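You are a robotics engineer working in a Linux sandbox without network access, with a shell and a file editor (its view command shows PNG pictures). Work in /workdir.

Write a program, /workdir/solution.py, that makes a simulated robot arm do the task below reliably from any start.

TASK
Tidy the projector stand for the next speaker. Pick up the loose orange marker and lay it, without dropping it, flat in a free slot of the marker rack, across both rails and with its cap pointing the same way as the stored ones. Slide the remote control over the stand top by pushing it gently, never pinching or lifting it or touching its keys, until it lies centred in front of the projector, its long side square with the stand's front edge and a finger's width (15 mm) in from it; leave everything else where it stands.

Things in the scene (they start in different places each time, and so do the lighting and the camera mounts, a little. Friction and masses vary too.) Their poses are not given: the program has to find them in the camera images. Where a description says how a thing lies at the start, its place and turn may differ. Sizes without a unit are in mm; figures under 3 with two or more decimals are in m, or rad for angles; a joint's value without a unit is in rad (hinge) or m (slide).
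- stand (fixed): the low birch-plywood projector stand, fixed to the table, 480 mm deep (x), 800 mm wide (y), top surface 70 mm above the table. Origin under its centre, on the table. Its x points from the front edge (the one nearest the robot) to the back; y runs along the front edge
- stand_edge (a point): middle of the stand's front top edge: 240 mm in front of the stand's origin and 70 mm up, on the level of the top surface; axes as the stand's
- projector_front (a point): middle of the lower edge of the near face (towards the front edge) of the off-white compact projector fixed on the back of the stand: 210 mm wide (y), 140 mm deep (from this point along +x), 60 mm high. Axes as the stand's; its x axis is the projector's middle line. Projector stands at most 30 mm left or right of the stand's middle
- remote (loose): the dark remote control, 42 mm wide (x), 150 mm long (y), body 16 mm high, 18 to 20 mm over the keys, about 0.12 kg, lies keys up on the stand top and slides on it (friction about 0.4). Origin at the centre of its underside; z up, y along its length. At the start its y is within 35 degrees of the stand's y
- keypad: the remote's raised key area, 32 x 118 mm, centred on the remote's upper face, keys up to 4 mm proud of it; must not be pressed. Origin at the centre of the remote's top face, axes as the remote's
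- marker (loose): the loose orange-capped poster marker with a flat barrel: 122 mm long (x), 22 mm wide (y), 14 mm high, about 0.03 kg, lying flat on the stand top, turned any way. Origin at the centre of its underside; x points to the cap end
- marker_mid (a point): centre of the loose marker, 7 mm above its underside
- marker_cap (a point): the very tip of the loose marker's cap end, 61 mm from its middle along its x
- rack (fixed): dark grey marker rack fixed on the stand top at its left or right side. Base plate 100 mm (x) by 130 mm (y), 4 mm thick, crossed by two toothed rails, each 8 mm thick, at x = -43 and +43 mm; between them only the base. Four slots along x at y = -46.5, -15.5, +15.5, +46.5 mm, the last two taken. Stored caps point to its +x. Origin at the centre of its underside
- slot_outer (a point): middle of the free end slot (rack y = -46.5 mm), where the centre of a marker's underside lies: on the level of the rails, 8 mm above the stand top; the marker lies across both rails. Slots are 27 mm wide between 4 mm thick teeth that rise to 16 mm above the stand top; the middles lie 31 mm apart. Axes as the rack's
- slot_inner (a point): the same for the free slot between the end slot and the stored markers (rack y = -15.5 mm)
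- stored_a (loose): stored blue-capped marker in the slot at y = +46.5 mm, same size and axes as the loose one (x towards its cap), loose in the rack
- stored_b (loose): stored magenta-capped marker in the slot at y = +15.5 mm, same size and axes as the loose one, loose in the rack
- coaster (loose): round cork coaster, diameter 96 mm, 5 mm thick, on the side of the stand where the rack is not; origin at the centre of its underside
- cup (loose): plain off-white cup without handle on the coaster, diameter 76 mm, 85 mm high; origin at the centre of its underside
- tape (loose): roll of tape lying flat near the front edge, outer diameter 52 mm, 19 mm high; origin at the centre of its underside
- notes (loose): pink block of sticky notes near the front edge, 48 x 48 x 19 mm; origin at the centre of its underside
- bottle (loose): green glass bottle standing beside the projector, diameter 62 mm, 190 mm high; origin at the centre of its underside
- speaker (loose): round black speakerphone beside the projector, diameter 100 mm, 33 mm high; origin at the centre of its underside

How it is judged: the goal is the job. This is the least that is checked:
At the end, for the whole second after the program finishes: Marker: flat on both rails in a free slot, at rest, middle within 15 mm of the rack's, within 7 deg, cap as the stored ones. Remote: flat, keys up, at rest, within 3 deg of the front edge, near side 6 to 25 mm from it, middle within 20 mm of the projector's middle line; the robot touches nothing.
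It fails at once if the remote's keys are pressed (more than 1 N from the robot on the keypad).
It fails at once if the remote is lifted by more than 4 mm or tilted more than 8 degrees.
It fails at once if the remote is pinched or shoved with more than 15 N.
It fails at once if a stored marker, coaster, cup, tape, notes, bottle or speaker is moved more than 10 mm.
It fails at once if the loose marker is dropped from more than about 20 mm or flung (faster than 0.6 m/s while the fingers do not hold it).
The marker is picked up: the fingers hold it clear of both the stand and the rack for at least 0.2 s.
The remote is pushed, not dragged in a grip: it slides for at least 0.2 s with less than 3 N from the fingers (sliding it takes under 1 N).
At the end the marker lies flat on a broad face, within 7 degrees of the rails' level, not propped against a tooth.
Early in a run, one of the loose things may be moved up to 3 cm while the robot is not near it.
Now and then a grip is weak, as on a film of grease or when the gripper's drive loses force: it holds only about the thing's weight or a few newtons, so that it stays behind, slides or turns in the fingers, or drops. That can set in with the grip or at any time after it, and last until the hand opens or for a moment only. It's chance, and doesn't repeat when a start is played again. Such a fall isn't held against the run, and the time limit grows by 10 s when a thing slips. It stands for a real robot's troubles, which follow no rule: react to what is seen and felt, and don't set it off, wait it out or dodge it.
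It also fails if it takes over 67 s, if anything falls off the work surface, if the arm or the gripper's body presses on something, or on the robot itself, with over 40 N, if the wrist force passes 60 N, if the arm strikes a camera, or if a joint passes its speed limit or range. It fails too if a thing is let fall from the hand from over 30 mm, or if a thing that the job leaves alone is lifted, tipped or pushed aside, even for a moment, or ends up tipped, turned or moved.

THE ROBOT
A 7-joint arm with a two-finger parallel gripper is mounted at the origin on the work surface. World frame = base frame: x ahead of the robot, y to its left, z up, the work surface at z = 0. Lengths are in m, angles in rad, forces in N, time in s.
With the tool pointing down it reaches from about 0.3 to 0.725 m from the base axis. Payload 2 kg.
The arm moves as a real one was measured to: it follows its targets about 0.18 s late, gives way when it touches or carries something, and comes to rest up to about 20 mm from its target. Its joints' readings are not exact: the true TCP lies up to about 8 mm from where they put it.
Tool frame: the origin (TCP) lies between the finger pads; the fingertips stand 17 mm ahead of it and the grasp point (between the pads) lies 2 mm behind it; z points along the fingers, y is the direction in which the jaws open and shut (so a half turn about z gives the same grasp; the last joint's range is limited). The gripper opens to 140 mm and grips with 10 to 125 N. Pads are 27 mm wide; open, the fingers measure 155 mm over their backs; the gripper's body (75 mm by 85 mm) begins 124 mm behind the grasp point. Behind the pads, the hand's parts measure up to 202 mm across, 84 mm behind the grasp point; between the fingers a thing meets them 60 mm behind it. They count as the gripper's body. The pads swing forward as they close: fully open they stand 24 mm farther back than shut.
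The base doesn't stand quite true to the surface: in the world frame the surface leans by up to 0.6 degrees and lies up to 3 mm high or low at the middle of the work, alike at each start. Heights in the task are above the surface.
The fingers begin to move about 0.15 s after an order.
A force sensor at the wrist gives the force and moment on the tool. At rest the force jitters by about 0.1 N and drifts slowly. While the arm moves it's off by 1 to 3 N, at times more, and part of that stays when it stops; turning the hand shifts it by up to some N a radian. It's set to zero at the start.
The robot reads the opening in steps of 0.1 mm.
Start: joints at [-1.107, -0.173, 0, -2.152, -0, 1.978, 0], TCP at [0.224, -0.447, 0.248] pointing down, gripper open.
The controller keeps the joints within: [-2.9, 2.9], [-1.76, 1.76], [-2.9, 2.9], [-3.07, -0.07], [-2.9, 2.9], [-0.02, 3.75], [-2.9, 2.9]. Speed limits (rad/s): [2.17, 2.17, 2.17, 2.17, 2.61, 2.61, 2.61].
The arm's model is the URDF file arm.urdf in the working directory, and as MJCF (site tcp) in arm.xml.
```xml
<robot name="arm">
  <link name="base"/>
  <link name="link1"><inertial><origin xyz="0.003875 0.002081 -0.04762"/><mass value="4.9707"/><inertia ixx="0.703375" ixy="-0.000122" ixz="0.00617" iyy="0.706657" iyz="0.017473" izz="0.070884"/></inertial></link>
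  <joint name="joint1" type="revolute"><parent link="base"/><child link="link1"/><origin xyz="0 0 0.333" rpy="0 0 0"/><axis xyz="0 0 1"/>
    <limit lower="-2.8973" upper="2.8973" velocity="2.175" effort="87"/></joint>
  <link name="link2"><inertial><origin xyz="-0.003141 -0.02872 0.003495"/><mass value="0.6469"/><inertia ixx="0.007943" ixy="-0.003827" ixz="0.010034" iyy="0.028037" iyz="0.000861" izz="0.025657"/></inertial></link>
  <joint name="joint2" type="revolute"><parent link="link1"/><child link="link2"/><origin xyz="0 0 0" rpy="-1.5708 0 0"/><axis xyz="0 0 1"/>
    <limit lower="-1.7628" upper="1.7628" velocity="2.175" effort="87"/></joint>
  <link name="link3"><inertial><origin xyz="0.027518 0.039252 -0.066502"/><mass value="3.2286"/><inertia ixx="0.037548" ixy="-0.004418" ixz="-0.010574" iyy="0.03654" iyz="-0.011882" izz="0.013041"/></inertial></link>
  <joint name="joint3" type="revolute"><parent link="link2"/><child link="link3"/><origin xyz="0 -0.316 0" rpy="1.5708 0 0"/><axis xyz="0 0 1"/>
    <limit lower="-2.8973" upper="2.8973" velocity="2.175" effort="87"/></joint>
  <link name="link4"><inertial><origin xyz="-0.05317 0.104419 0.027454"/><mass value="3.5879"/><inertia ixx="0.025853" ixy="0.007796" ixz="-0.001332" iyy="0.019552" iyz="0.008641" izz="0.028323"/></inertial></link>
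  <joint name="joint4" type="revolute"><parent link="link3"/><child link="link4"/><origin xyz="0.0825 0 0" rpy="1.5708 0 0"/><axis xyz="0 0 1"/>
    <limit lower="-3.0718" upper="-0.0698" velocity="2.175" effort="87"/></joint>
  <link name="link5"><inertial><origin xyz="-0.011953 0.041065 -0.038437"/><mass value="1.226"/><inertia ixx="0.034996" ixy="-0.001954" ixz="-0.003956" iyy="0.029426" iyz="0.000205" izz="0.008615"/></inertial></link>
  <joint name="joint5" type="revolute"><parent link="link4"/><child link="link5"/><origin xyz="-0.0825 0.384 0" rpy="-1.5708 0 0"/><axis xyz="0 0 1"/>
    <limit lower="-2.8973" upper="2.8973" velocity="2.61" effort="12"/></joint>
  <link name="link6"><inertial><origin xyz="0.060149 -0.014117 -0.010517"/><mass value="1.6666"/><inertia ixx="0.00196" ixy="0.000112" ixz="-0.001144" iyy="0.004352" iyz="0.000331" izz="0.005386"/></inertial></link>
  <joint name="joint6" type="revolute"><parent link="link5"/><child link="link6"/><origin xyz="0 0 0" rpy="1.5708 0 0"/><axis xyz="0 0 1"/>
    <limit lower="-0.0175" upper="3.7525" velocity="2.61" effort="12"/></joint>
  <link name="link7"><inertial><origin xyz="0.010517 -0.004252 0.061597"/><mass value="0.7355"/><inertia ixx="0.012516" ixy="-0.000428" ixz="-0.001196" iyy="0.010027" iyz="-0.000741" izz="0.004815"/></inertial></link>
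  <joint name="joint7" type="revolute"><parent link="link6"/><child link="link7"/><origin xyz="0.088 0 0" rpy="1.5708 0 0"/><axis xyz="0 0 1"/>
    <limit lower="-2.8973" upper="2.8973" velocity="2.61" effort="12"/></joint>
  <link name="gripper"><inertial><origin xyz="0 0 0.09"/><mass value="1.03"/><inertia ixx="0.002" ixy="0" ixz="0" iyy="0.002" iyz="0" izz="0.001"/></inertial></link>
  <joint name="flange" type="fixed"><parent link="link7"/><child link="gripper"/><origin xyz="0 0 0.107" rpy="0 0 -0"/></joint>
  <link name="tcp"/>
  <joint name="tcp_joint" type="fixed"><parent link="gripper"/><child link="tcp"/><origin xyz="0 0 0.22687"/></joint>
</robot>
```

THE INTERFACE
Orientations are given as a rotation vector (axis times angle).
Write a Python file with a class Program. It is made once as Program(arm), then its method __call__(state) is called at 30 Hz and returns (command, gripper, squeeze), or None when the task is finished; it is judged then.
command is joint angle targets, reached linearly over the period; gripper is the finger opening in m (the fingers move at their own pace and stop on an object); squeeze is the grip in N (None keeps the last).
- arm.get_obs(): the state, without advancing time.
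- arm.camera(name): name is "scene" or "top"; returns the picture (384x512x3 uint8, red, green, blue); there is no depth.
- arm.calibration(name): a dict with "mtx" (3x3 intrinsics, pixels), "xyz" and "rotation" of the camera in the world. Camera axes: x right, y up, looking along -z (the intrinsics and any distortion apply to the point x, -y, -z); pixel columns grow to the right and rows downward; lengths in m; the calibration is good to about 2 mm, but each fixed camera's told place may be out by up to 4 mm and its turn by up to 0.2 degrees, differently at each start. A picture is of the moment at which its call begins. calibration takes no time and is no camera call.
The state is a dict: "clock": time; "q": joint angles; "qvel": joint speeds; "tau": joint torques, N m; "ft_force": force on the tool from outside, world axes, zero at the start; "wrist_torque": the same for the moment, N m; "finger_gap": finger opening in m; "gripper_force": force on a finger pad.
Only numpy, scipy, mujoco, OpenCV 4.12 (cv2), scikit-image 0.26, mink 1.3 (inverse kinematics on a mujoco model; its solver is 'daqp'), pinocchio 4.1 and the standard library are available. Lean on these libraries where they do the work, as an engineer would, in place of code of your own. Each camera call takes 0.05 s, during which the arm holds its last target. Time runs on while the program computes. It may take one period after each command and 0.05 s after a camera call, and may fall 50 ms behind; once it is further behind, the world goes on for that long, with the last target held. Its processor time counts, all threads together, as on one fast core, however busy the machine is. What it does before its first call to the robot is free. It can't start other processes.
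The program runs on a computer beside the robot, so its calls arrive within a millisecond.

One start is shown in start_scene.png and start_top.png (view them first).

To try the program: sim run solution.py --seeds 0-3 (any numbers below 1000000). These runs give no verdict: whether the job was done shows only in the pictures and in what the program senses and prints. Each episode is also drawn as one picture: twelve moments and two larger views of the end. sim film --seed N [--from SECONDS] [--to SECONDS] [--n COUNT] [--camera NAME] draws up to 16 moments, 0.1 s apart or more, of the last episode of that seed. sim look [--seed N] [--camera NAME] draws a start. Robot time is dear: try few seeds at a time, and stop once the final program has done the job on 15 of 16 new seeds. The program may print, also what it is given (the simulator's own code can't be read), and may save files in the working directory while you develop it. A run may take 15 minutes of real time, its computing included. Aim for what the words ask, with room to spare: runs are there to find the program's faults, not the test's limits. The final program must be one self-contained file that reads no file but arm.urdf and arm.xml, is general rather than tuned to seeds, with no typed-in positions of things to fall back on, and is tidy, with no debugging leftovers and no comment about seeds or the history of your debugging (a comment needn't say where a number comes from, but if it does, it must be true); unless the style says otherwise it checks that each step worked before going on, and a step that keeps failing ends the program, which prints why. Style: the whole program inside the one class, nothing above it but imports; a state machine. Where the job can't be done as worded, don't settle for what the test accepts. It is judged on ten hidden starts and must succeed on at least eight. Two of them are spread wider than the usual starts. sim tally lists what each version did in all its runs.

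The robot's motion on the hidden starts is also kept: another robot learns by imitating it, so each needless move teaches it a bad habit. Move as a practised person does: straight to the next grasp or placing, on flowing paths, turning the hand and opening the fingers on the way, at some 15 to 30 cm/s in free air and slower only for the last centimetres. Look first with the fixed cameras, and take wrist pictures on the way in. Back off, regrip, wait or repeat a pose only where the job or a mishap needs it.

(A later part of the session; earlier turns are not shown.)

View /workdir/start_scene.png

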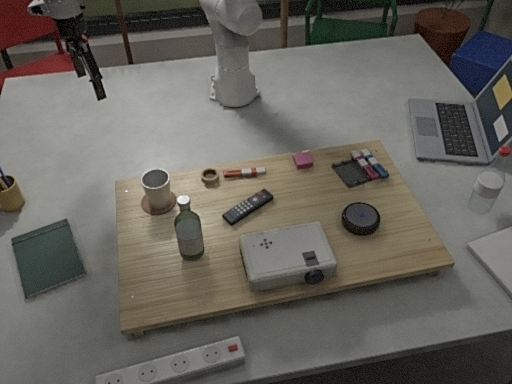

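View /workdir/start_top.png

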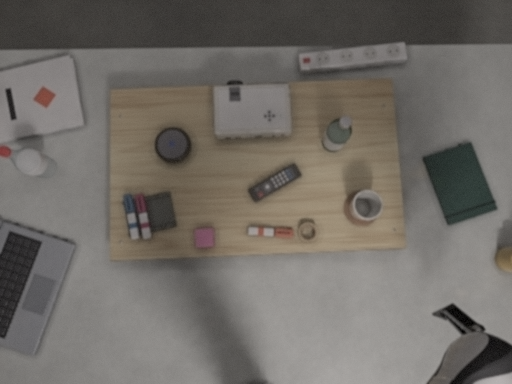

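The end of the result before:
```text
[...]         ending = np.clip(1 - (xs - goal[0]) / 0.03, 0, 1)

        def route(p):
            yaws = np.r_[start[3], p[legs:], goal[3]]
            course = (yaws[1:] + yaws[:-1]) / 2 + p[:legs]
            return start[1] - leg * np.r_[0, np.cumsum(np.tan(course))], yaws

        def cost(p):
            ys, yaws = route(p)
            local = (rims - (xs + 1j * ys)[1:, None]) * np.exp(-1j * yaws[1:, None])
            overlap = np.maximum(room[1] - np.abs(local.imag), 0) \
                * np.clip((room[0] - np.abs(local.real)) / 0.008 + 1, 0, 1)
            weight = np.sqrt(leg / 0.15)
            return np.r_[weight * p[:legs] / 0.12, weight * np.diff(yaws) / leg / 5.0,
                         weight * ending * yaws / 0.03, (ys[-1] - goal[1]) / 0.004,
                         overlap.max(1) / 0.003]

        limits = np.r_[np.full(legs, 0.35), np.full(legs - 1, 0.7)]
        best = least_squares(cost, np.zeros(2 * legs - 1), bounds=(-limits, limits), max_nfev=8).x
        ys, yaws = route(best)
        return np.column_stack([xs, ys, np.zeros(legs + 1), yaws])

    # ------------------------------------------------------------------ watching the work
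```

```bash
cd /workdir && sim run solution.py --seeds 100-103; sim tally | tail -2
```

```text
seed 100: ran (17.45 s, 0.2 s of it while the program computed)
  peaks (forces smoothed over 0.04 s; joint_speed as a share of its limit): {'wrist_N': 7.12, 'joint_speed': 0.72}
seed 101: ran (17.2 s, 0.18 s of it while the program computed)
  peaks (forces smoothed over 0.04 s; joint_speed as a share of its limit): {'wrist_N': 6.9, 'joint_speed': 0.77}
seed 102: ran (17.68 s, 0.2 s of it while the program computed)
  peaks (forces smoothed over 0.04 s; joint_speed as a share of its limit): {'wrist_N': 7.54, 'joint_speed': 0.67}
seed 103: ran (17.12 s, 0.17 s of it while the program computed)
  peaks (forces smoothed over 0.04 s; joint_speed as a share of its limit): {'wrist_N': 8.04, 'joint_speed': 0.66}
seed 100 drawn, picture: /workdir/pics/film_47_100.png
seed 101 drawn, picture: /workdir/pics/film_47_101.png
seed 102 drawn, picture: /workdir/pics/film_47_102.png
seed 103 drawn, picture: /workdir/pics/film_47_103.png
4 run
version 14, i3.py: 2 runs, on seeds 34,36; peak wrist force 8 N, highest fall 9 mm, largest shift of a thing to be left alone 1 mm
version 15, solution.py as it stands: 4 runs, on seeds 100-103; peak wrist force 8 N, highest fall 0 mm, largest shift of a thing to be left alone 0 mm
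```

```bash
cd /workdir && cat > ends.py <<'E'
import sys,glob,cv2,numpy as np
o=[]
for s in sys.argv[1:]:
    f=sorted(glob.glob('pics/film_*_%s.png'%s),key=lambda f:int(f.split('_')[1]))[-1]; im=cv2.imread(f)[675:]
    a=cv2.resize(im[120:320,100:480],None,fx=1.8,fy=1.8,interpolation=cv2.INTER_CUBIC); b=cv2.resize(im[140:260,730:1130],None,fx=3,fy=3,interpolation=cv2.INTER_CUBIC)
    r=cv2.convertScaleAbs(np.hstack([a,b]),alpha=1.25); cv2.putText(r,s,(5,25),0,.9,(0,0,255),2); o.append(r)
cv2.imwrite('m2.png',np.vstack(o))
E
python ends.py 100 101 102 103
```

View /workdir/m2.png

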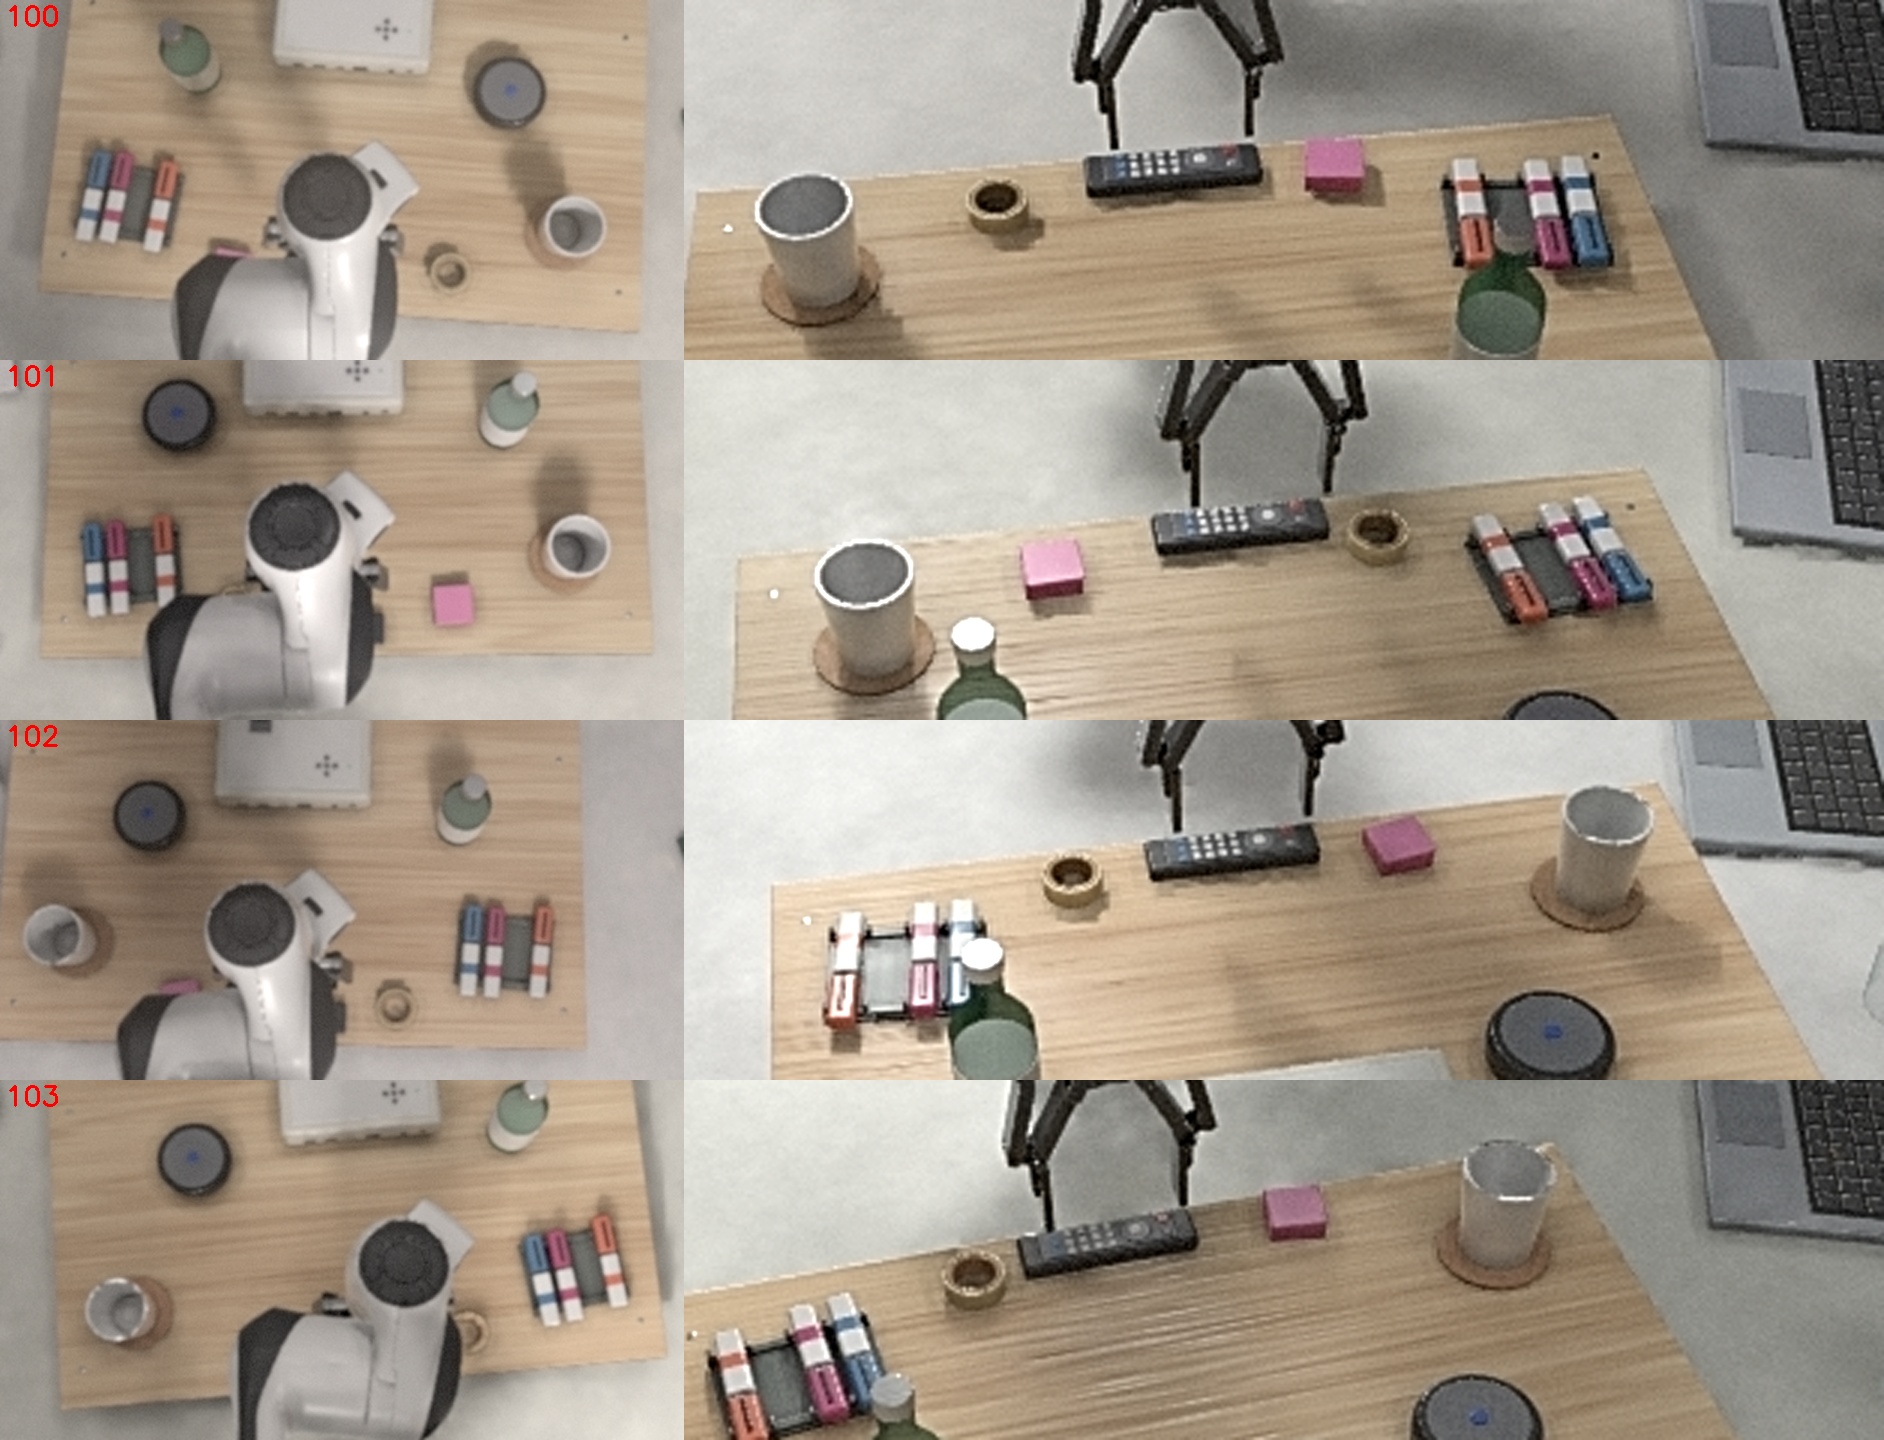

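```bash
cd /workdir && sim run solution.py --seeds 104-107 | grep -v drawn; sim tally | tail -1; python ends.py 104 105 106 107
```

View /workdir/m2.png

```text
seed 104: ran (16.36 s, 0.17 s of it while the program computed)
  peaks (forces smoothed over 0.04 s; joint_speed as a share of its limit): {'wrist_N': 7.8, 'joint_speed': 0.51}
seed 105: ran (18.04 s, 0.12 s of it while the program computed)
  peaks (forces smoothed over 0.04 s; joint_speed as a share of its limit): {'wrist_N': 7.62, 'joint_speed': 0.71}
seed 106: ran (16.27 s, 0.17 s of it while the program computed)
  peaks (forces smoothed over 0.04 s; joint_speed as a share of its limit): {'wrist_N': 7.52, 'joint_speed': 0.65}
seed 107: ran (15.92 s, 0.19 s of it while the program computed)
  peaks (forces smoothed over 0.04 s; joint_speed as a share of its limit): {'wrist_N': 8.04, 'joint_speed': 0.6}
4 run
version 15, solution.py as it stands: 8 runs, on seeds 100-107; peak wrist force 8 N, highest fall 0 mm, largest shift of a thing to be left alone 0 mm
```

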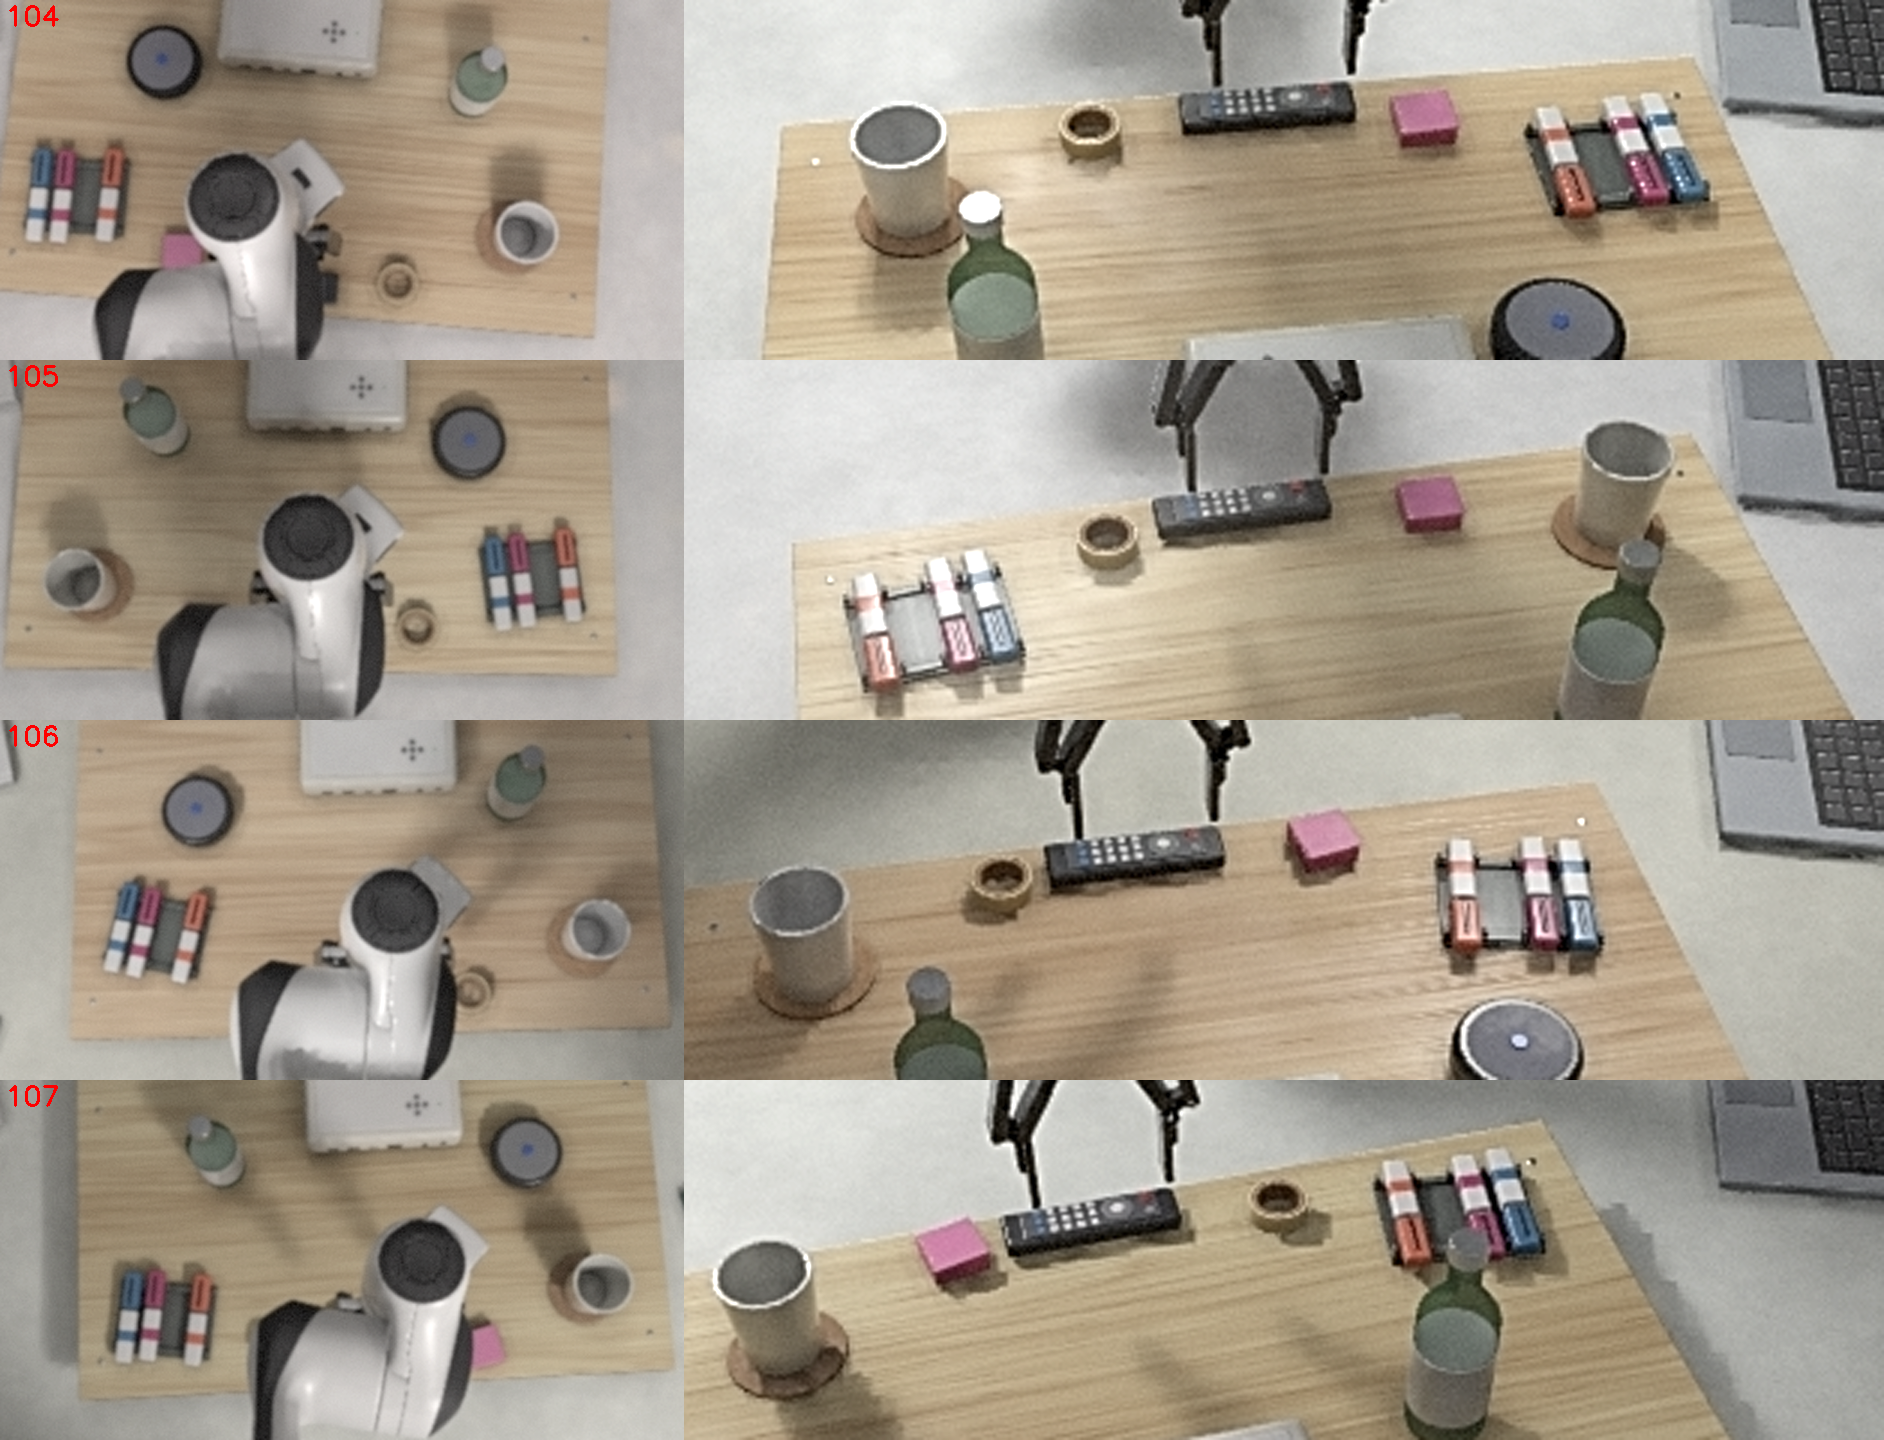

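```bash
cd /workdir && sim run solution.py --seeds 108-111 | grep -v drawn; sim tally | tail -1; python ends.py 108 109 110 111
```

View /workdir/m2.png

```text
seed 108: ran (17.72 s, 0.17 s of it while the program computed)
  peaks (forces smoothed over 0.04 s; joint_speed as a share of its limit): {'wrist_N': 7.61, 'joint_speed': 0.72}
seed 109: ran (19.08 s, 0.28 s of it while the program computed)
  peaks (forces smoothed over 0.04 s; joint_speed as a share of its limit): {'wrist_N': 6.99, 'joint_speed': 0.71}
seed 110: ran (17.28 s, 0.18 s of it while the program computed)
  peaks (forces smoothed over 0.04 s; joint_speed as a share of its limit): {'wrist_N': 6.93, 'joint_speed': 0.78}
seed 111: ran (16.88 s, 0.3 s of it while the program computed)
  peaks (forces smoothed over 0.04 s; joint_speed as a share of its limit): {'wrist_N': 7.95, 'joint_speed': 0.67}
4 run
version 15, solution.py as it stands: 12 runs, on seeds 100-111; peak wrist force 8 N, highest fall 0 mm, largest shift of a thing to be left alone 0 mm
```

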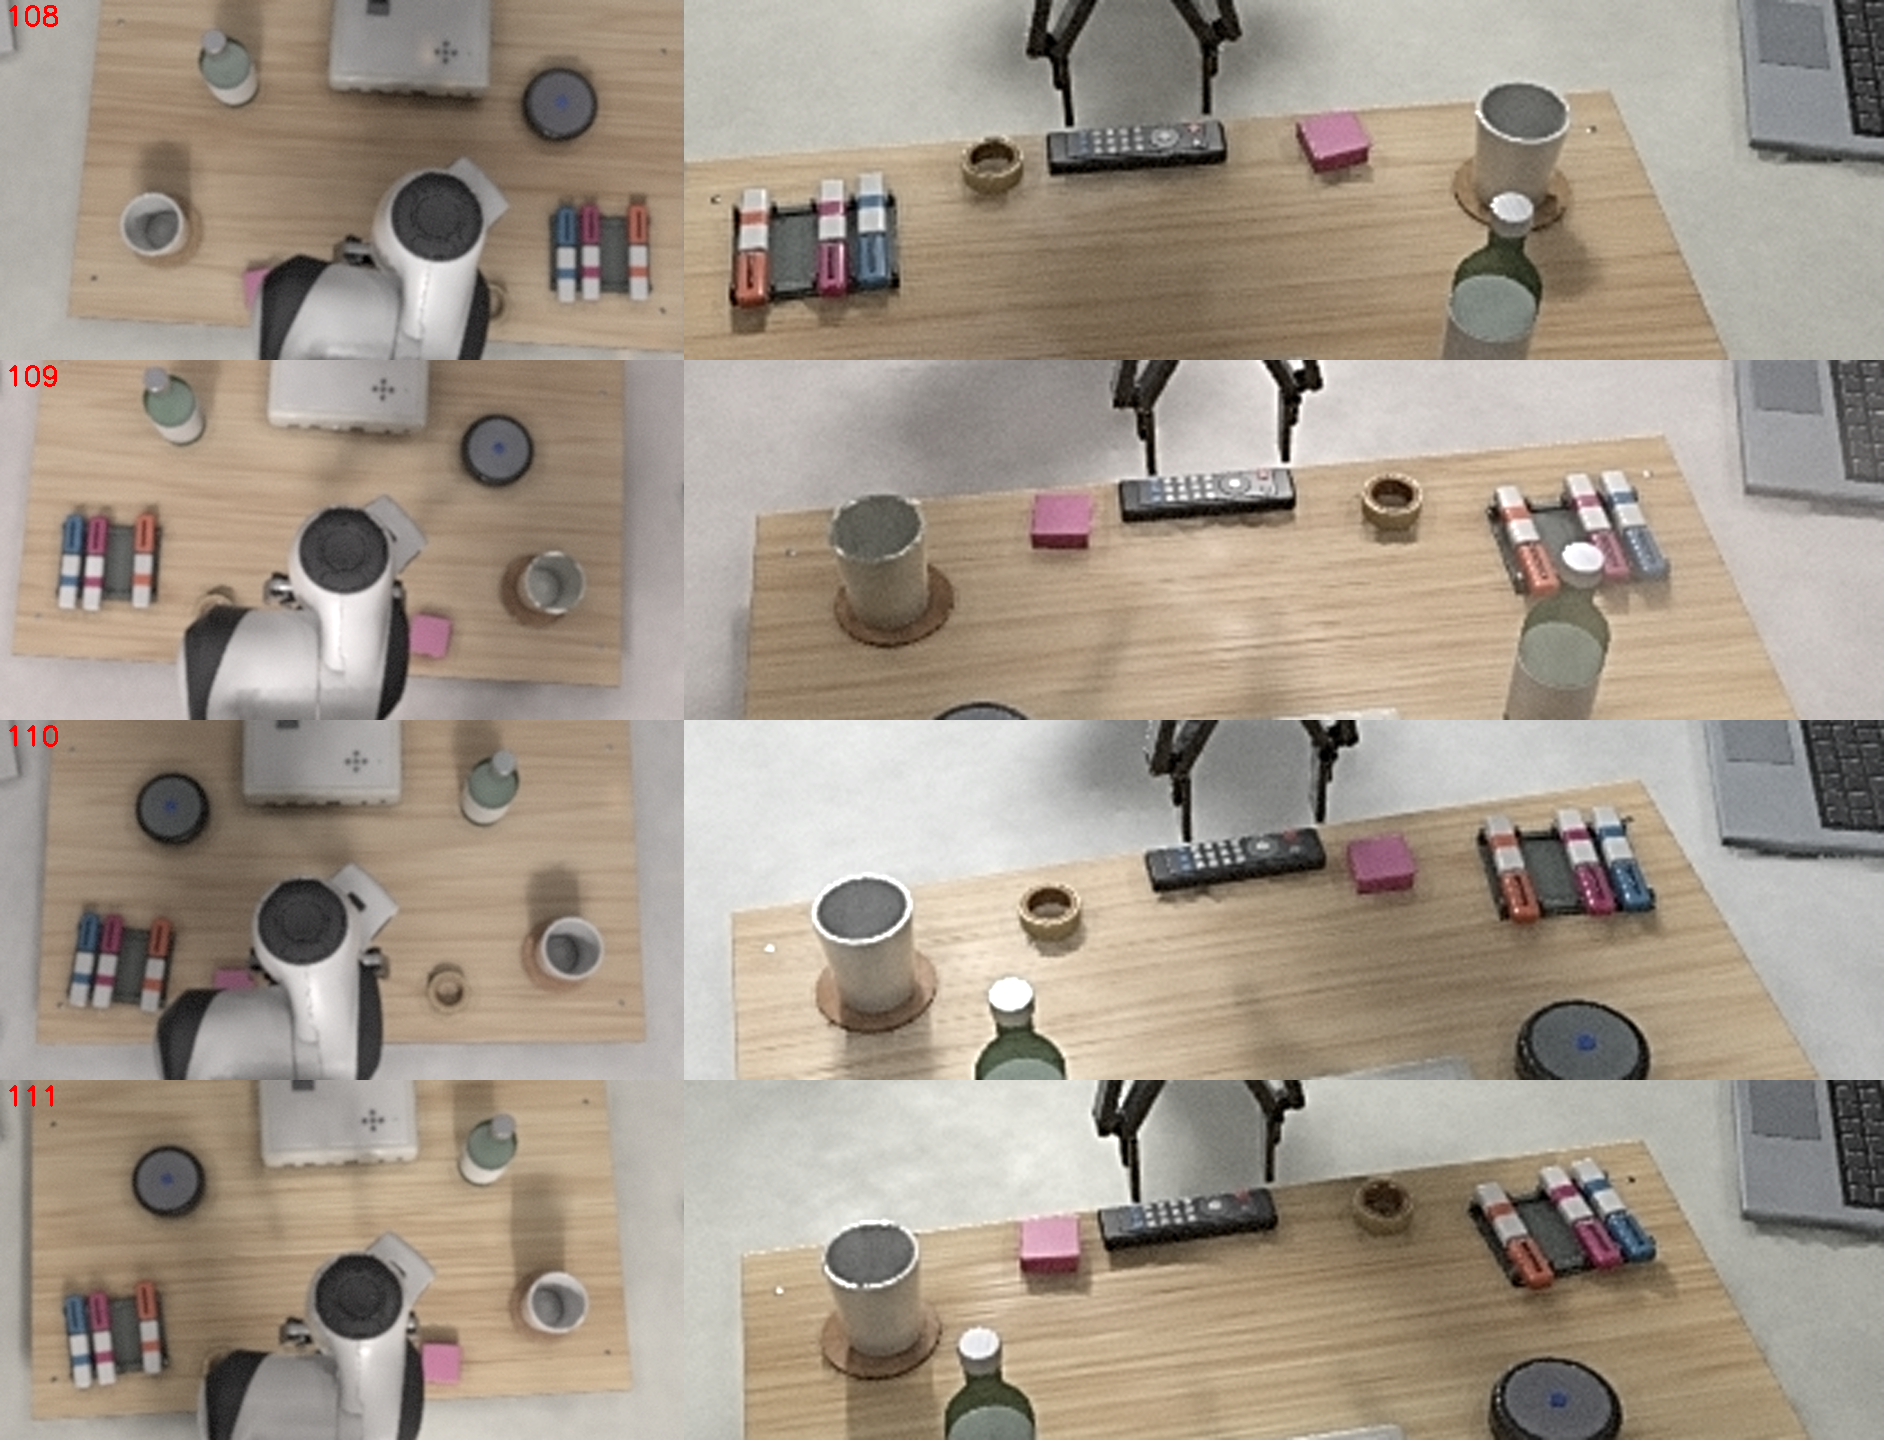

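```bash
cd /workdir && sim run solution.py --seeds 112-115 | grep -v drawn; sim tally | tail -1; python ends.py 112 113 114 115; sim film --seed 109 --from 3 --to 12 --n 16
```

View /workdir/m2.png

```text
seed 112: ran (17.7 s, 0.23 s of it while the program computed)
  peaks (forces smoothed over 0.04 s; joint_speed as a share of its limit): {'wrist_N': 7.96, 'joint_speed': 0.43}
seed 113: ran (18.2 s, 0.12 s of it while the program computed)
  peaks (forces smoothed over 0.04 s; joint_speed as a share of its limit): {'wrist_N': 7.07, 'joint_speed': 0.7}
seed 114: ran (16.85 s, 0.22 s of it while the program computed)
  peaks (forces smoothed over 0.04 s; joint_speed as a share of its limit): {'wrist_N': 7.04, 'joint_speed': 0.38}
seed 115: ran (16.56 s, 0.19 s of it while the program computed)
  peaks (forces smoothed over 0.04 s; joint_speed as a share of its limit): {'wrist_N': 7.55, 'joint_speed': 0.47}
4 run
version 15, solution.py as it stands: 16 runs, on seeds 100-115; peak wrist force 8 N, highest fall 0 mm, largest shift of a thing to be left alone 0 mm
picture: /workdir/pics/part_0_109.png
```

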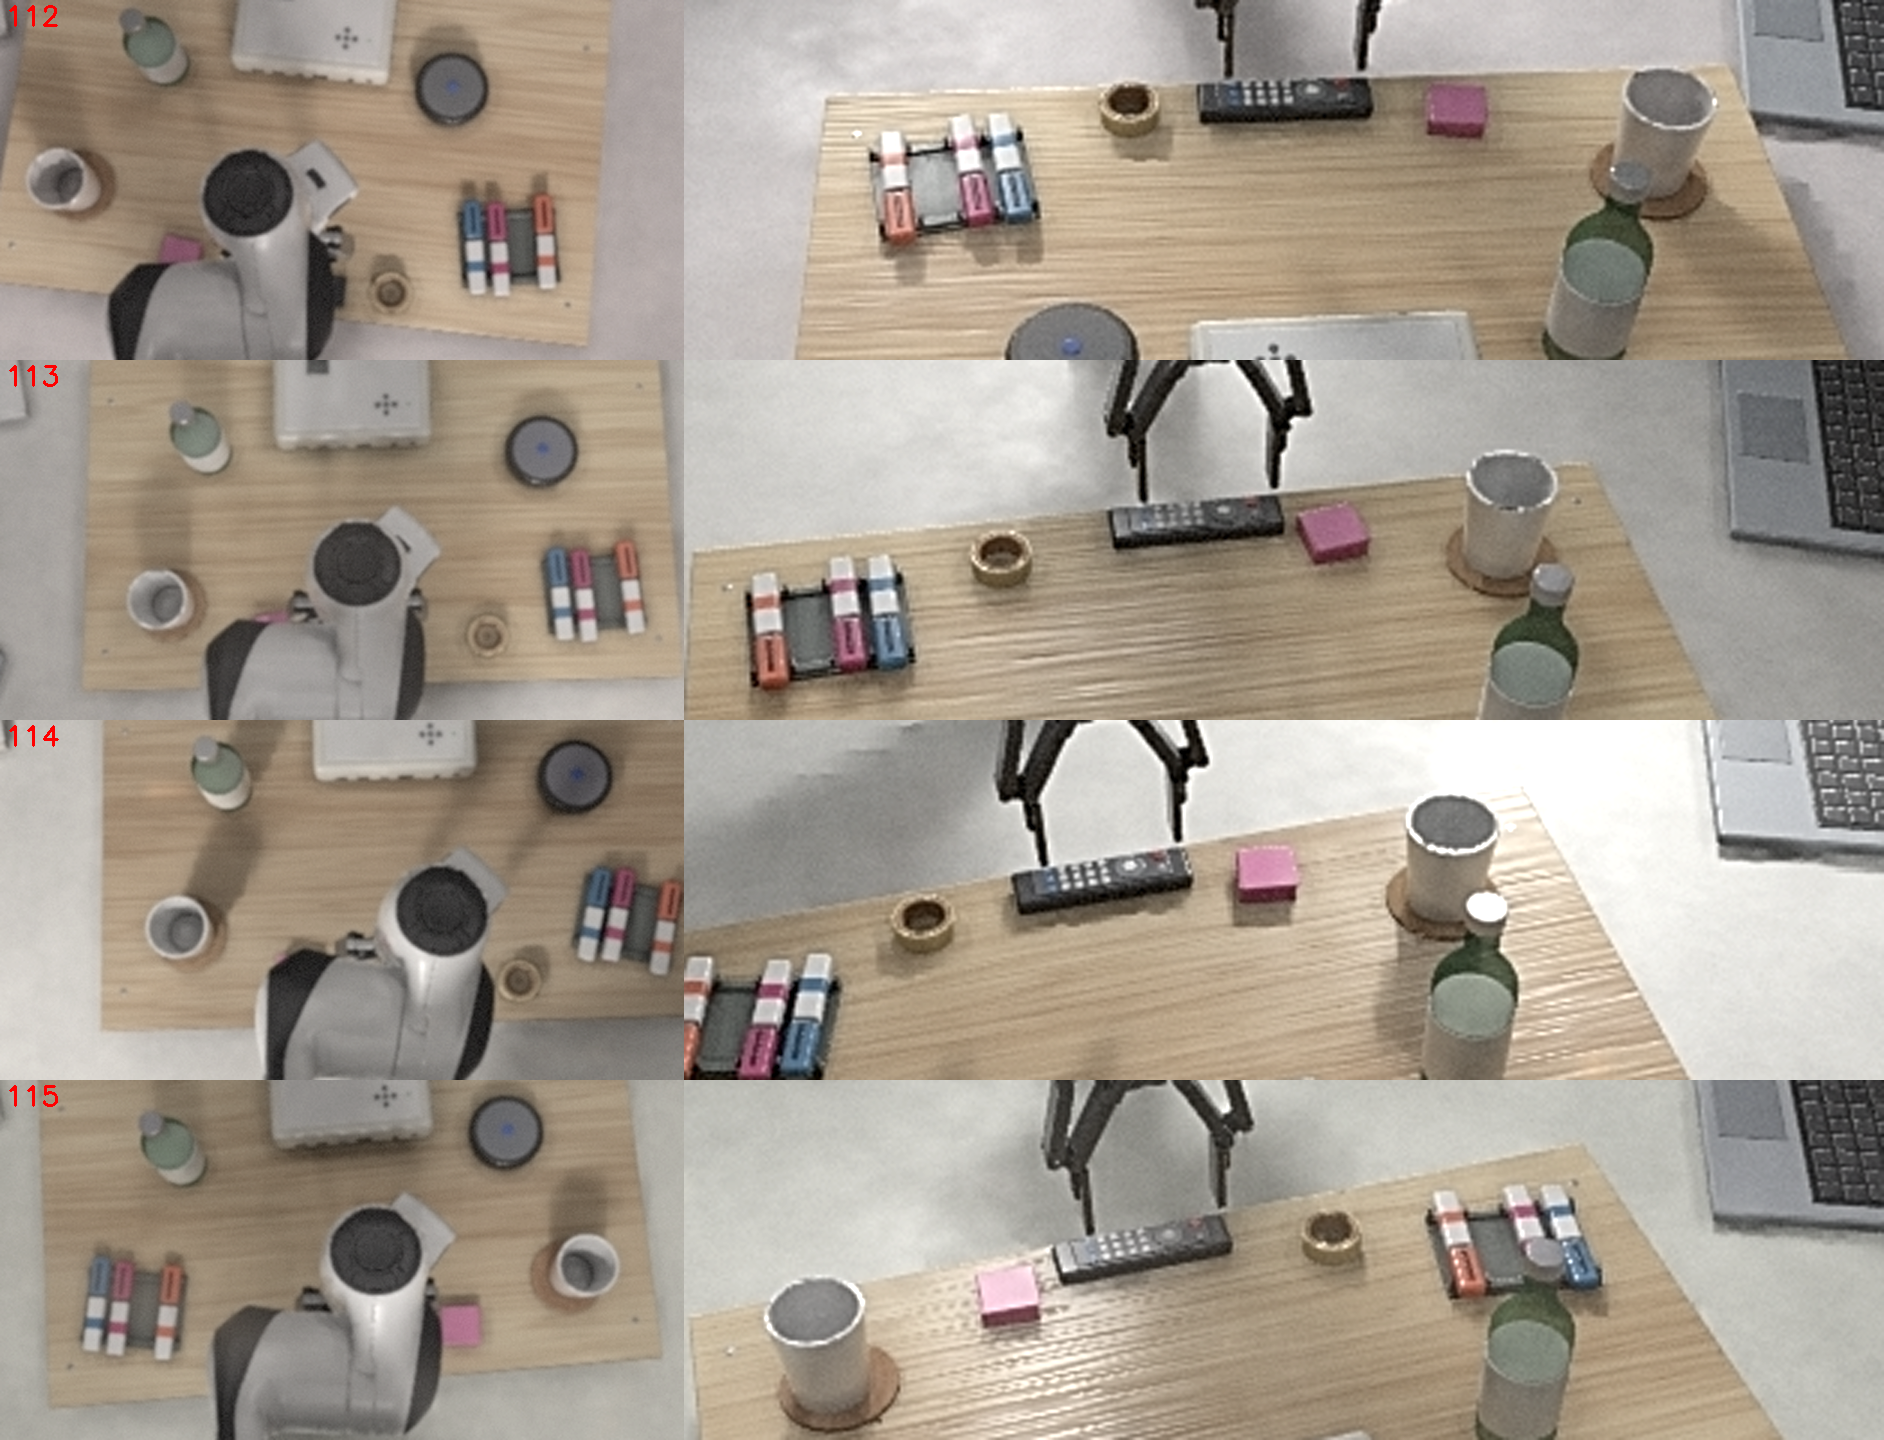

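View /workdir/pics/part_0_109.png

```bash
cd /workdir && sim tally; head -22 solution.py; grep -n "print\|open(\|seed" solution.py; grep -n "^[^ ]" solution.py
```

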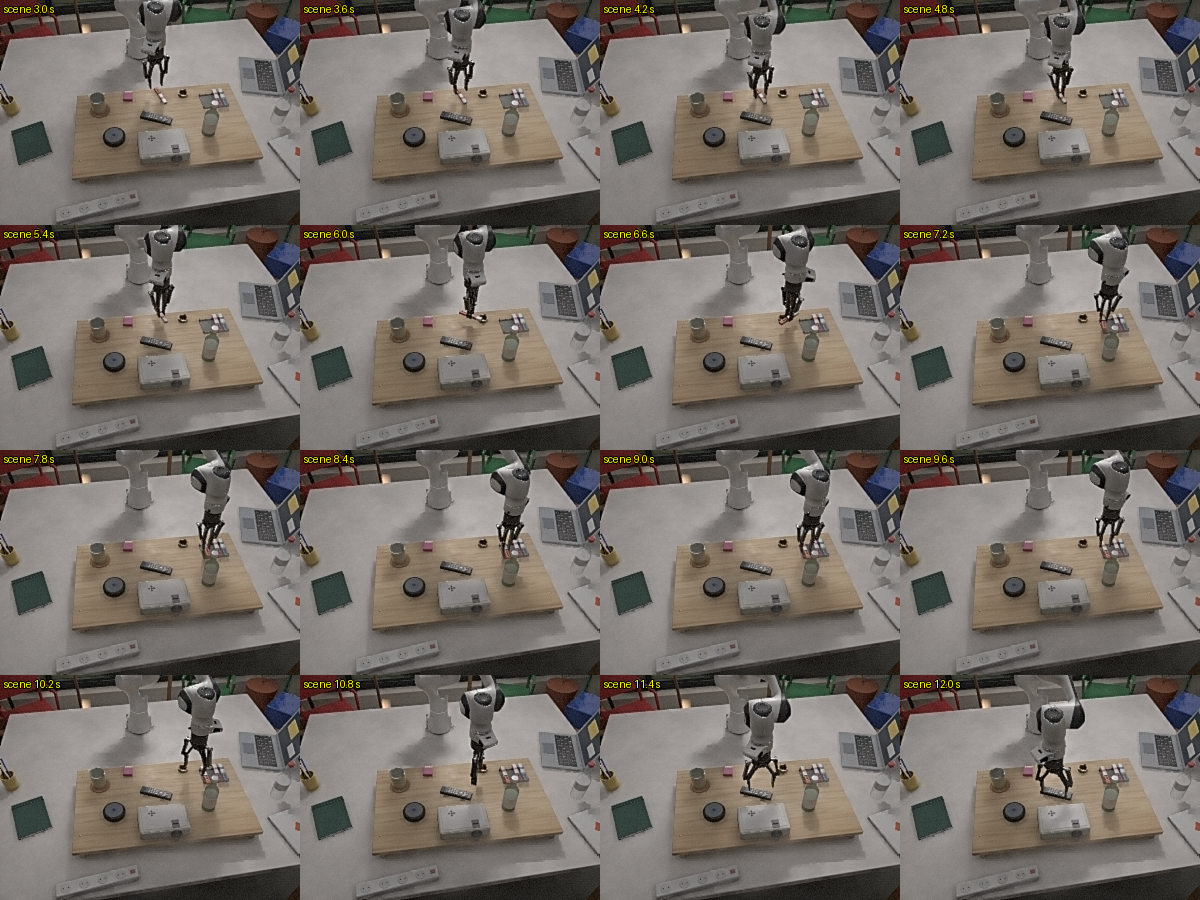

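```text
versions 1-3: 15 runs
version 4, dev.py: 1 runs, on seeds 1; peak wrist force 7 N, highest fall 0 mm, largest shift of a thing to be left alone 0 mm
version 5, dev.py: 3 runs, on seeds 5-6,8; peak wrist force 8 N, highest fall 0 mm, largest shift of a thing to be left alone 0 mm
version 6, dev.py: 4 runs, on seeds 20-23; peak wrist force 7 N, highest fall 0 mm, largest shift of a thing to be left alone 0 mm
version 7, dev.py: 6 runs, on seeds 22-27; peak wrist force 8 N, highest fall 0 mm, largest shift of a thing to be left alone 0 mm
version 8, dev.py: 4 runs, on seeds 24,27-29; peak wrist force 8 N, highest fall 17 mm, largest shift of a thing to be left alone 144 mm
version 9, dev.py: 4 runs, on seeds 28-31; peak wrist force 8 N, highest fall 0 mm, largest shift of a thing to be left alone 0 mm
version 10, i4.py: 1 runs, on seeds 35; peak wrist force 7 N, highest fall 0 mm, largest shift of a thing to be left alone 0 mm
version 11, i1.py: 1 runs, on seeds 32; peak wrist force 8 N, highest fall 0 mm, largest shift of a thing to be left alone 0 mm
version 12, i2.py: 1 runs, on seeds 33; peak wrist force 8 N, highest fall 14 mm, largest shift of a thing to be left alone 5 mm
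version 13, i3.py: 1 runs, on seeds 34; peak wrist force 7 N, highest fall 12 mm, largest shift of a thing to be left alone 0 mm
version 14, i3.py: 2 runs, on seeds 34,36; peak wrist force 8 N, highest fall 9 mm, largest shift of a thing to be left alone 1 mm
version 15, solution.py as it stands: 16 runs, on seeds 100-115; peak wrist force 8 N, highest fall 0 mm, largest shift of a thing to be left alone 0 mm
import cv2
import mink
import mujoco
import numpy as np
from numpy.polynomial import Polynomial
from scipy import ndimage
from scipy.optimize import least_squares
from scipy.spatial.transform import Rotation


class Program:
    """Racks the loose marker, then pushes the remote to the stand's front edge.

    A state machine: each state is a generator that yields once per control period and returns
    the name of the next state.

    Poses are (x, y, z, yaw) in the stand's frame, whose origin is the middle of its top surface.
    The hand's pose is that of the point between the tips of the shut fingers. Both cameras are
    registered to the stand at the start. The arm hides its work from the top camera, so the
    scene camera guides the hand, and touch gives its height.
    """

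133:        print(f"Stopped in state '{self.state}': {reason}.")
1046:        seeds = cv2.erode((hues == probes[0, 2]).astype(np.uint8), np.ones((2, 2)))
1047:        cells = 2 * np.argwhere(seeds[::2, ::2])
1:import cv2
2:import mink
3:import mujoco
4:import numpy as np
5:from numpy.polynomial import Polynomial
6:from scipy import ndimage
7:from scipy.optimize import least_squares
8:from scipy.spatial.transform import Rotation
11:class Program:
```

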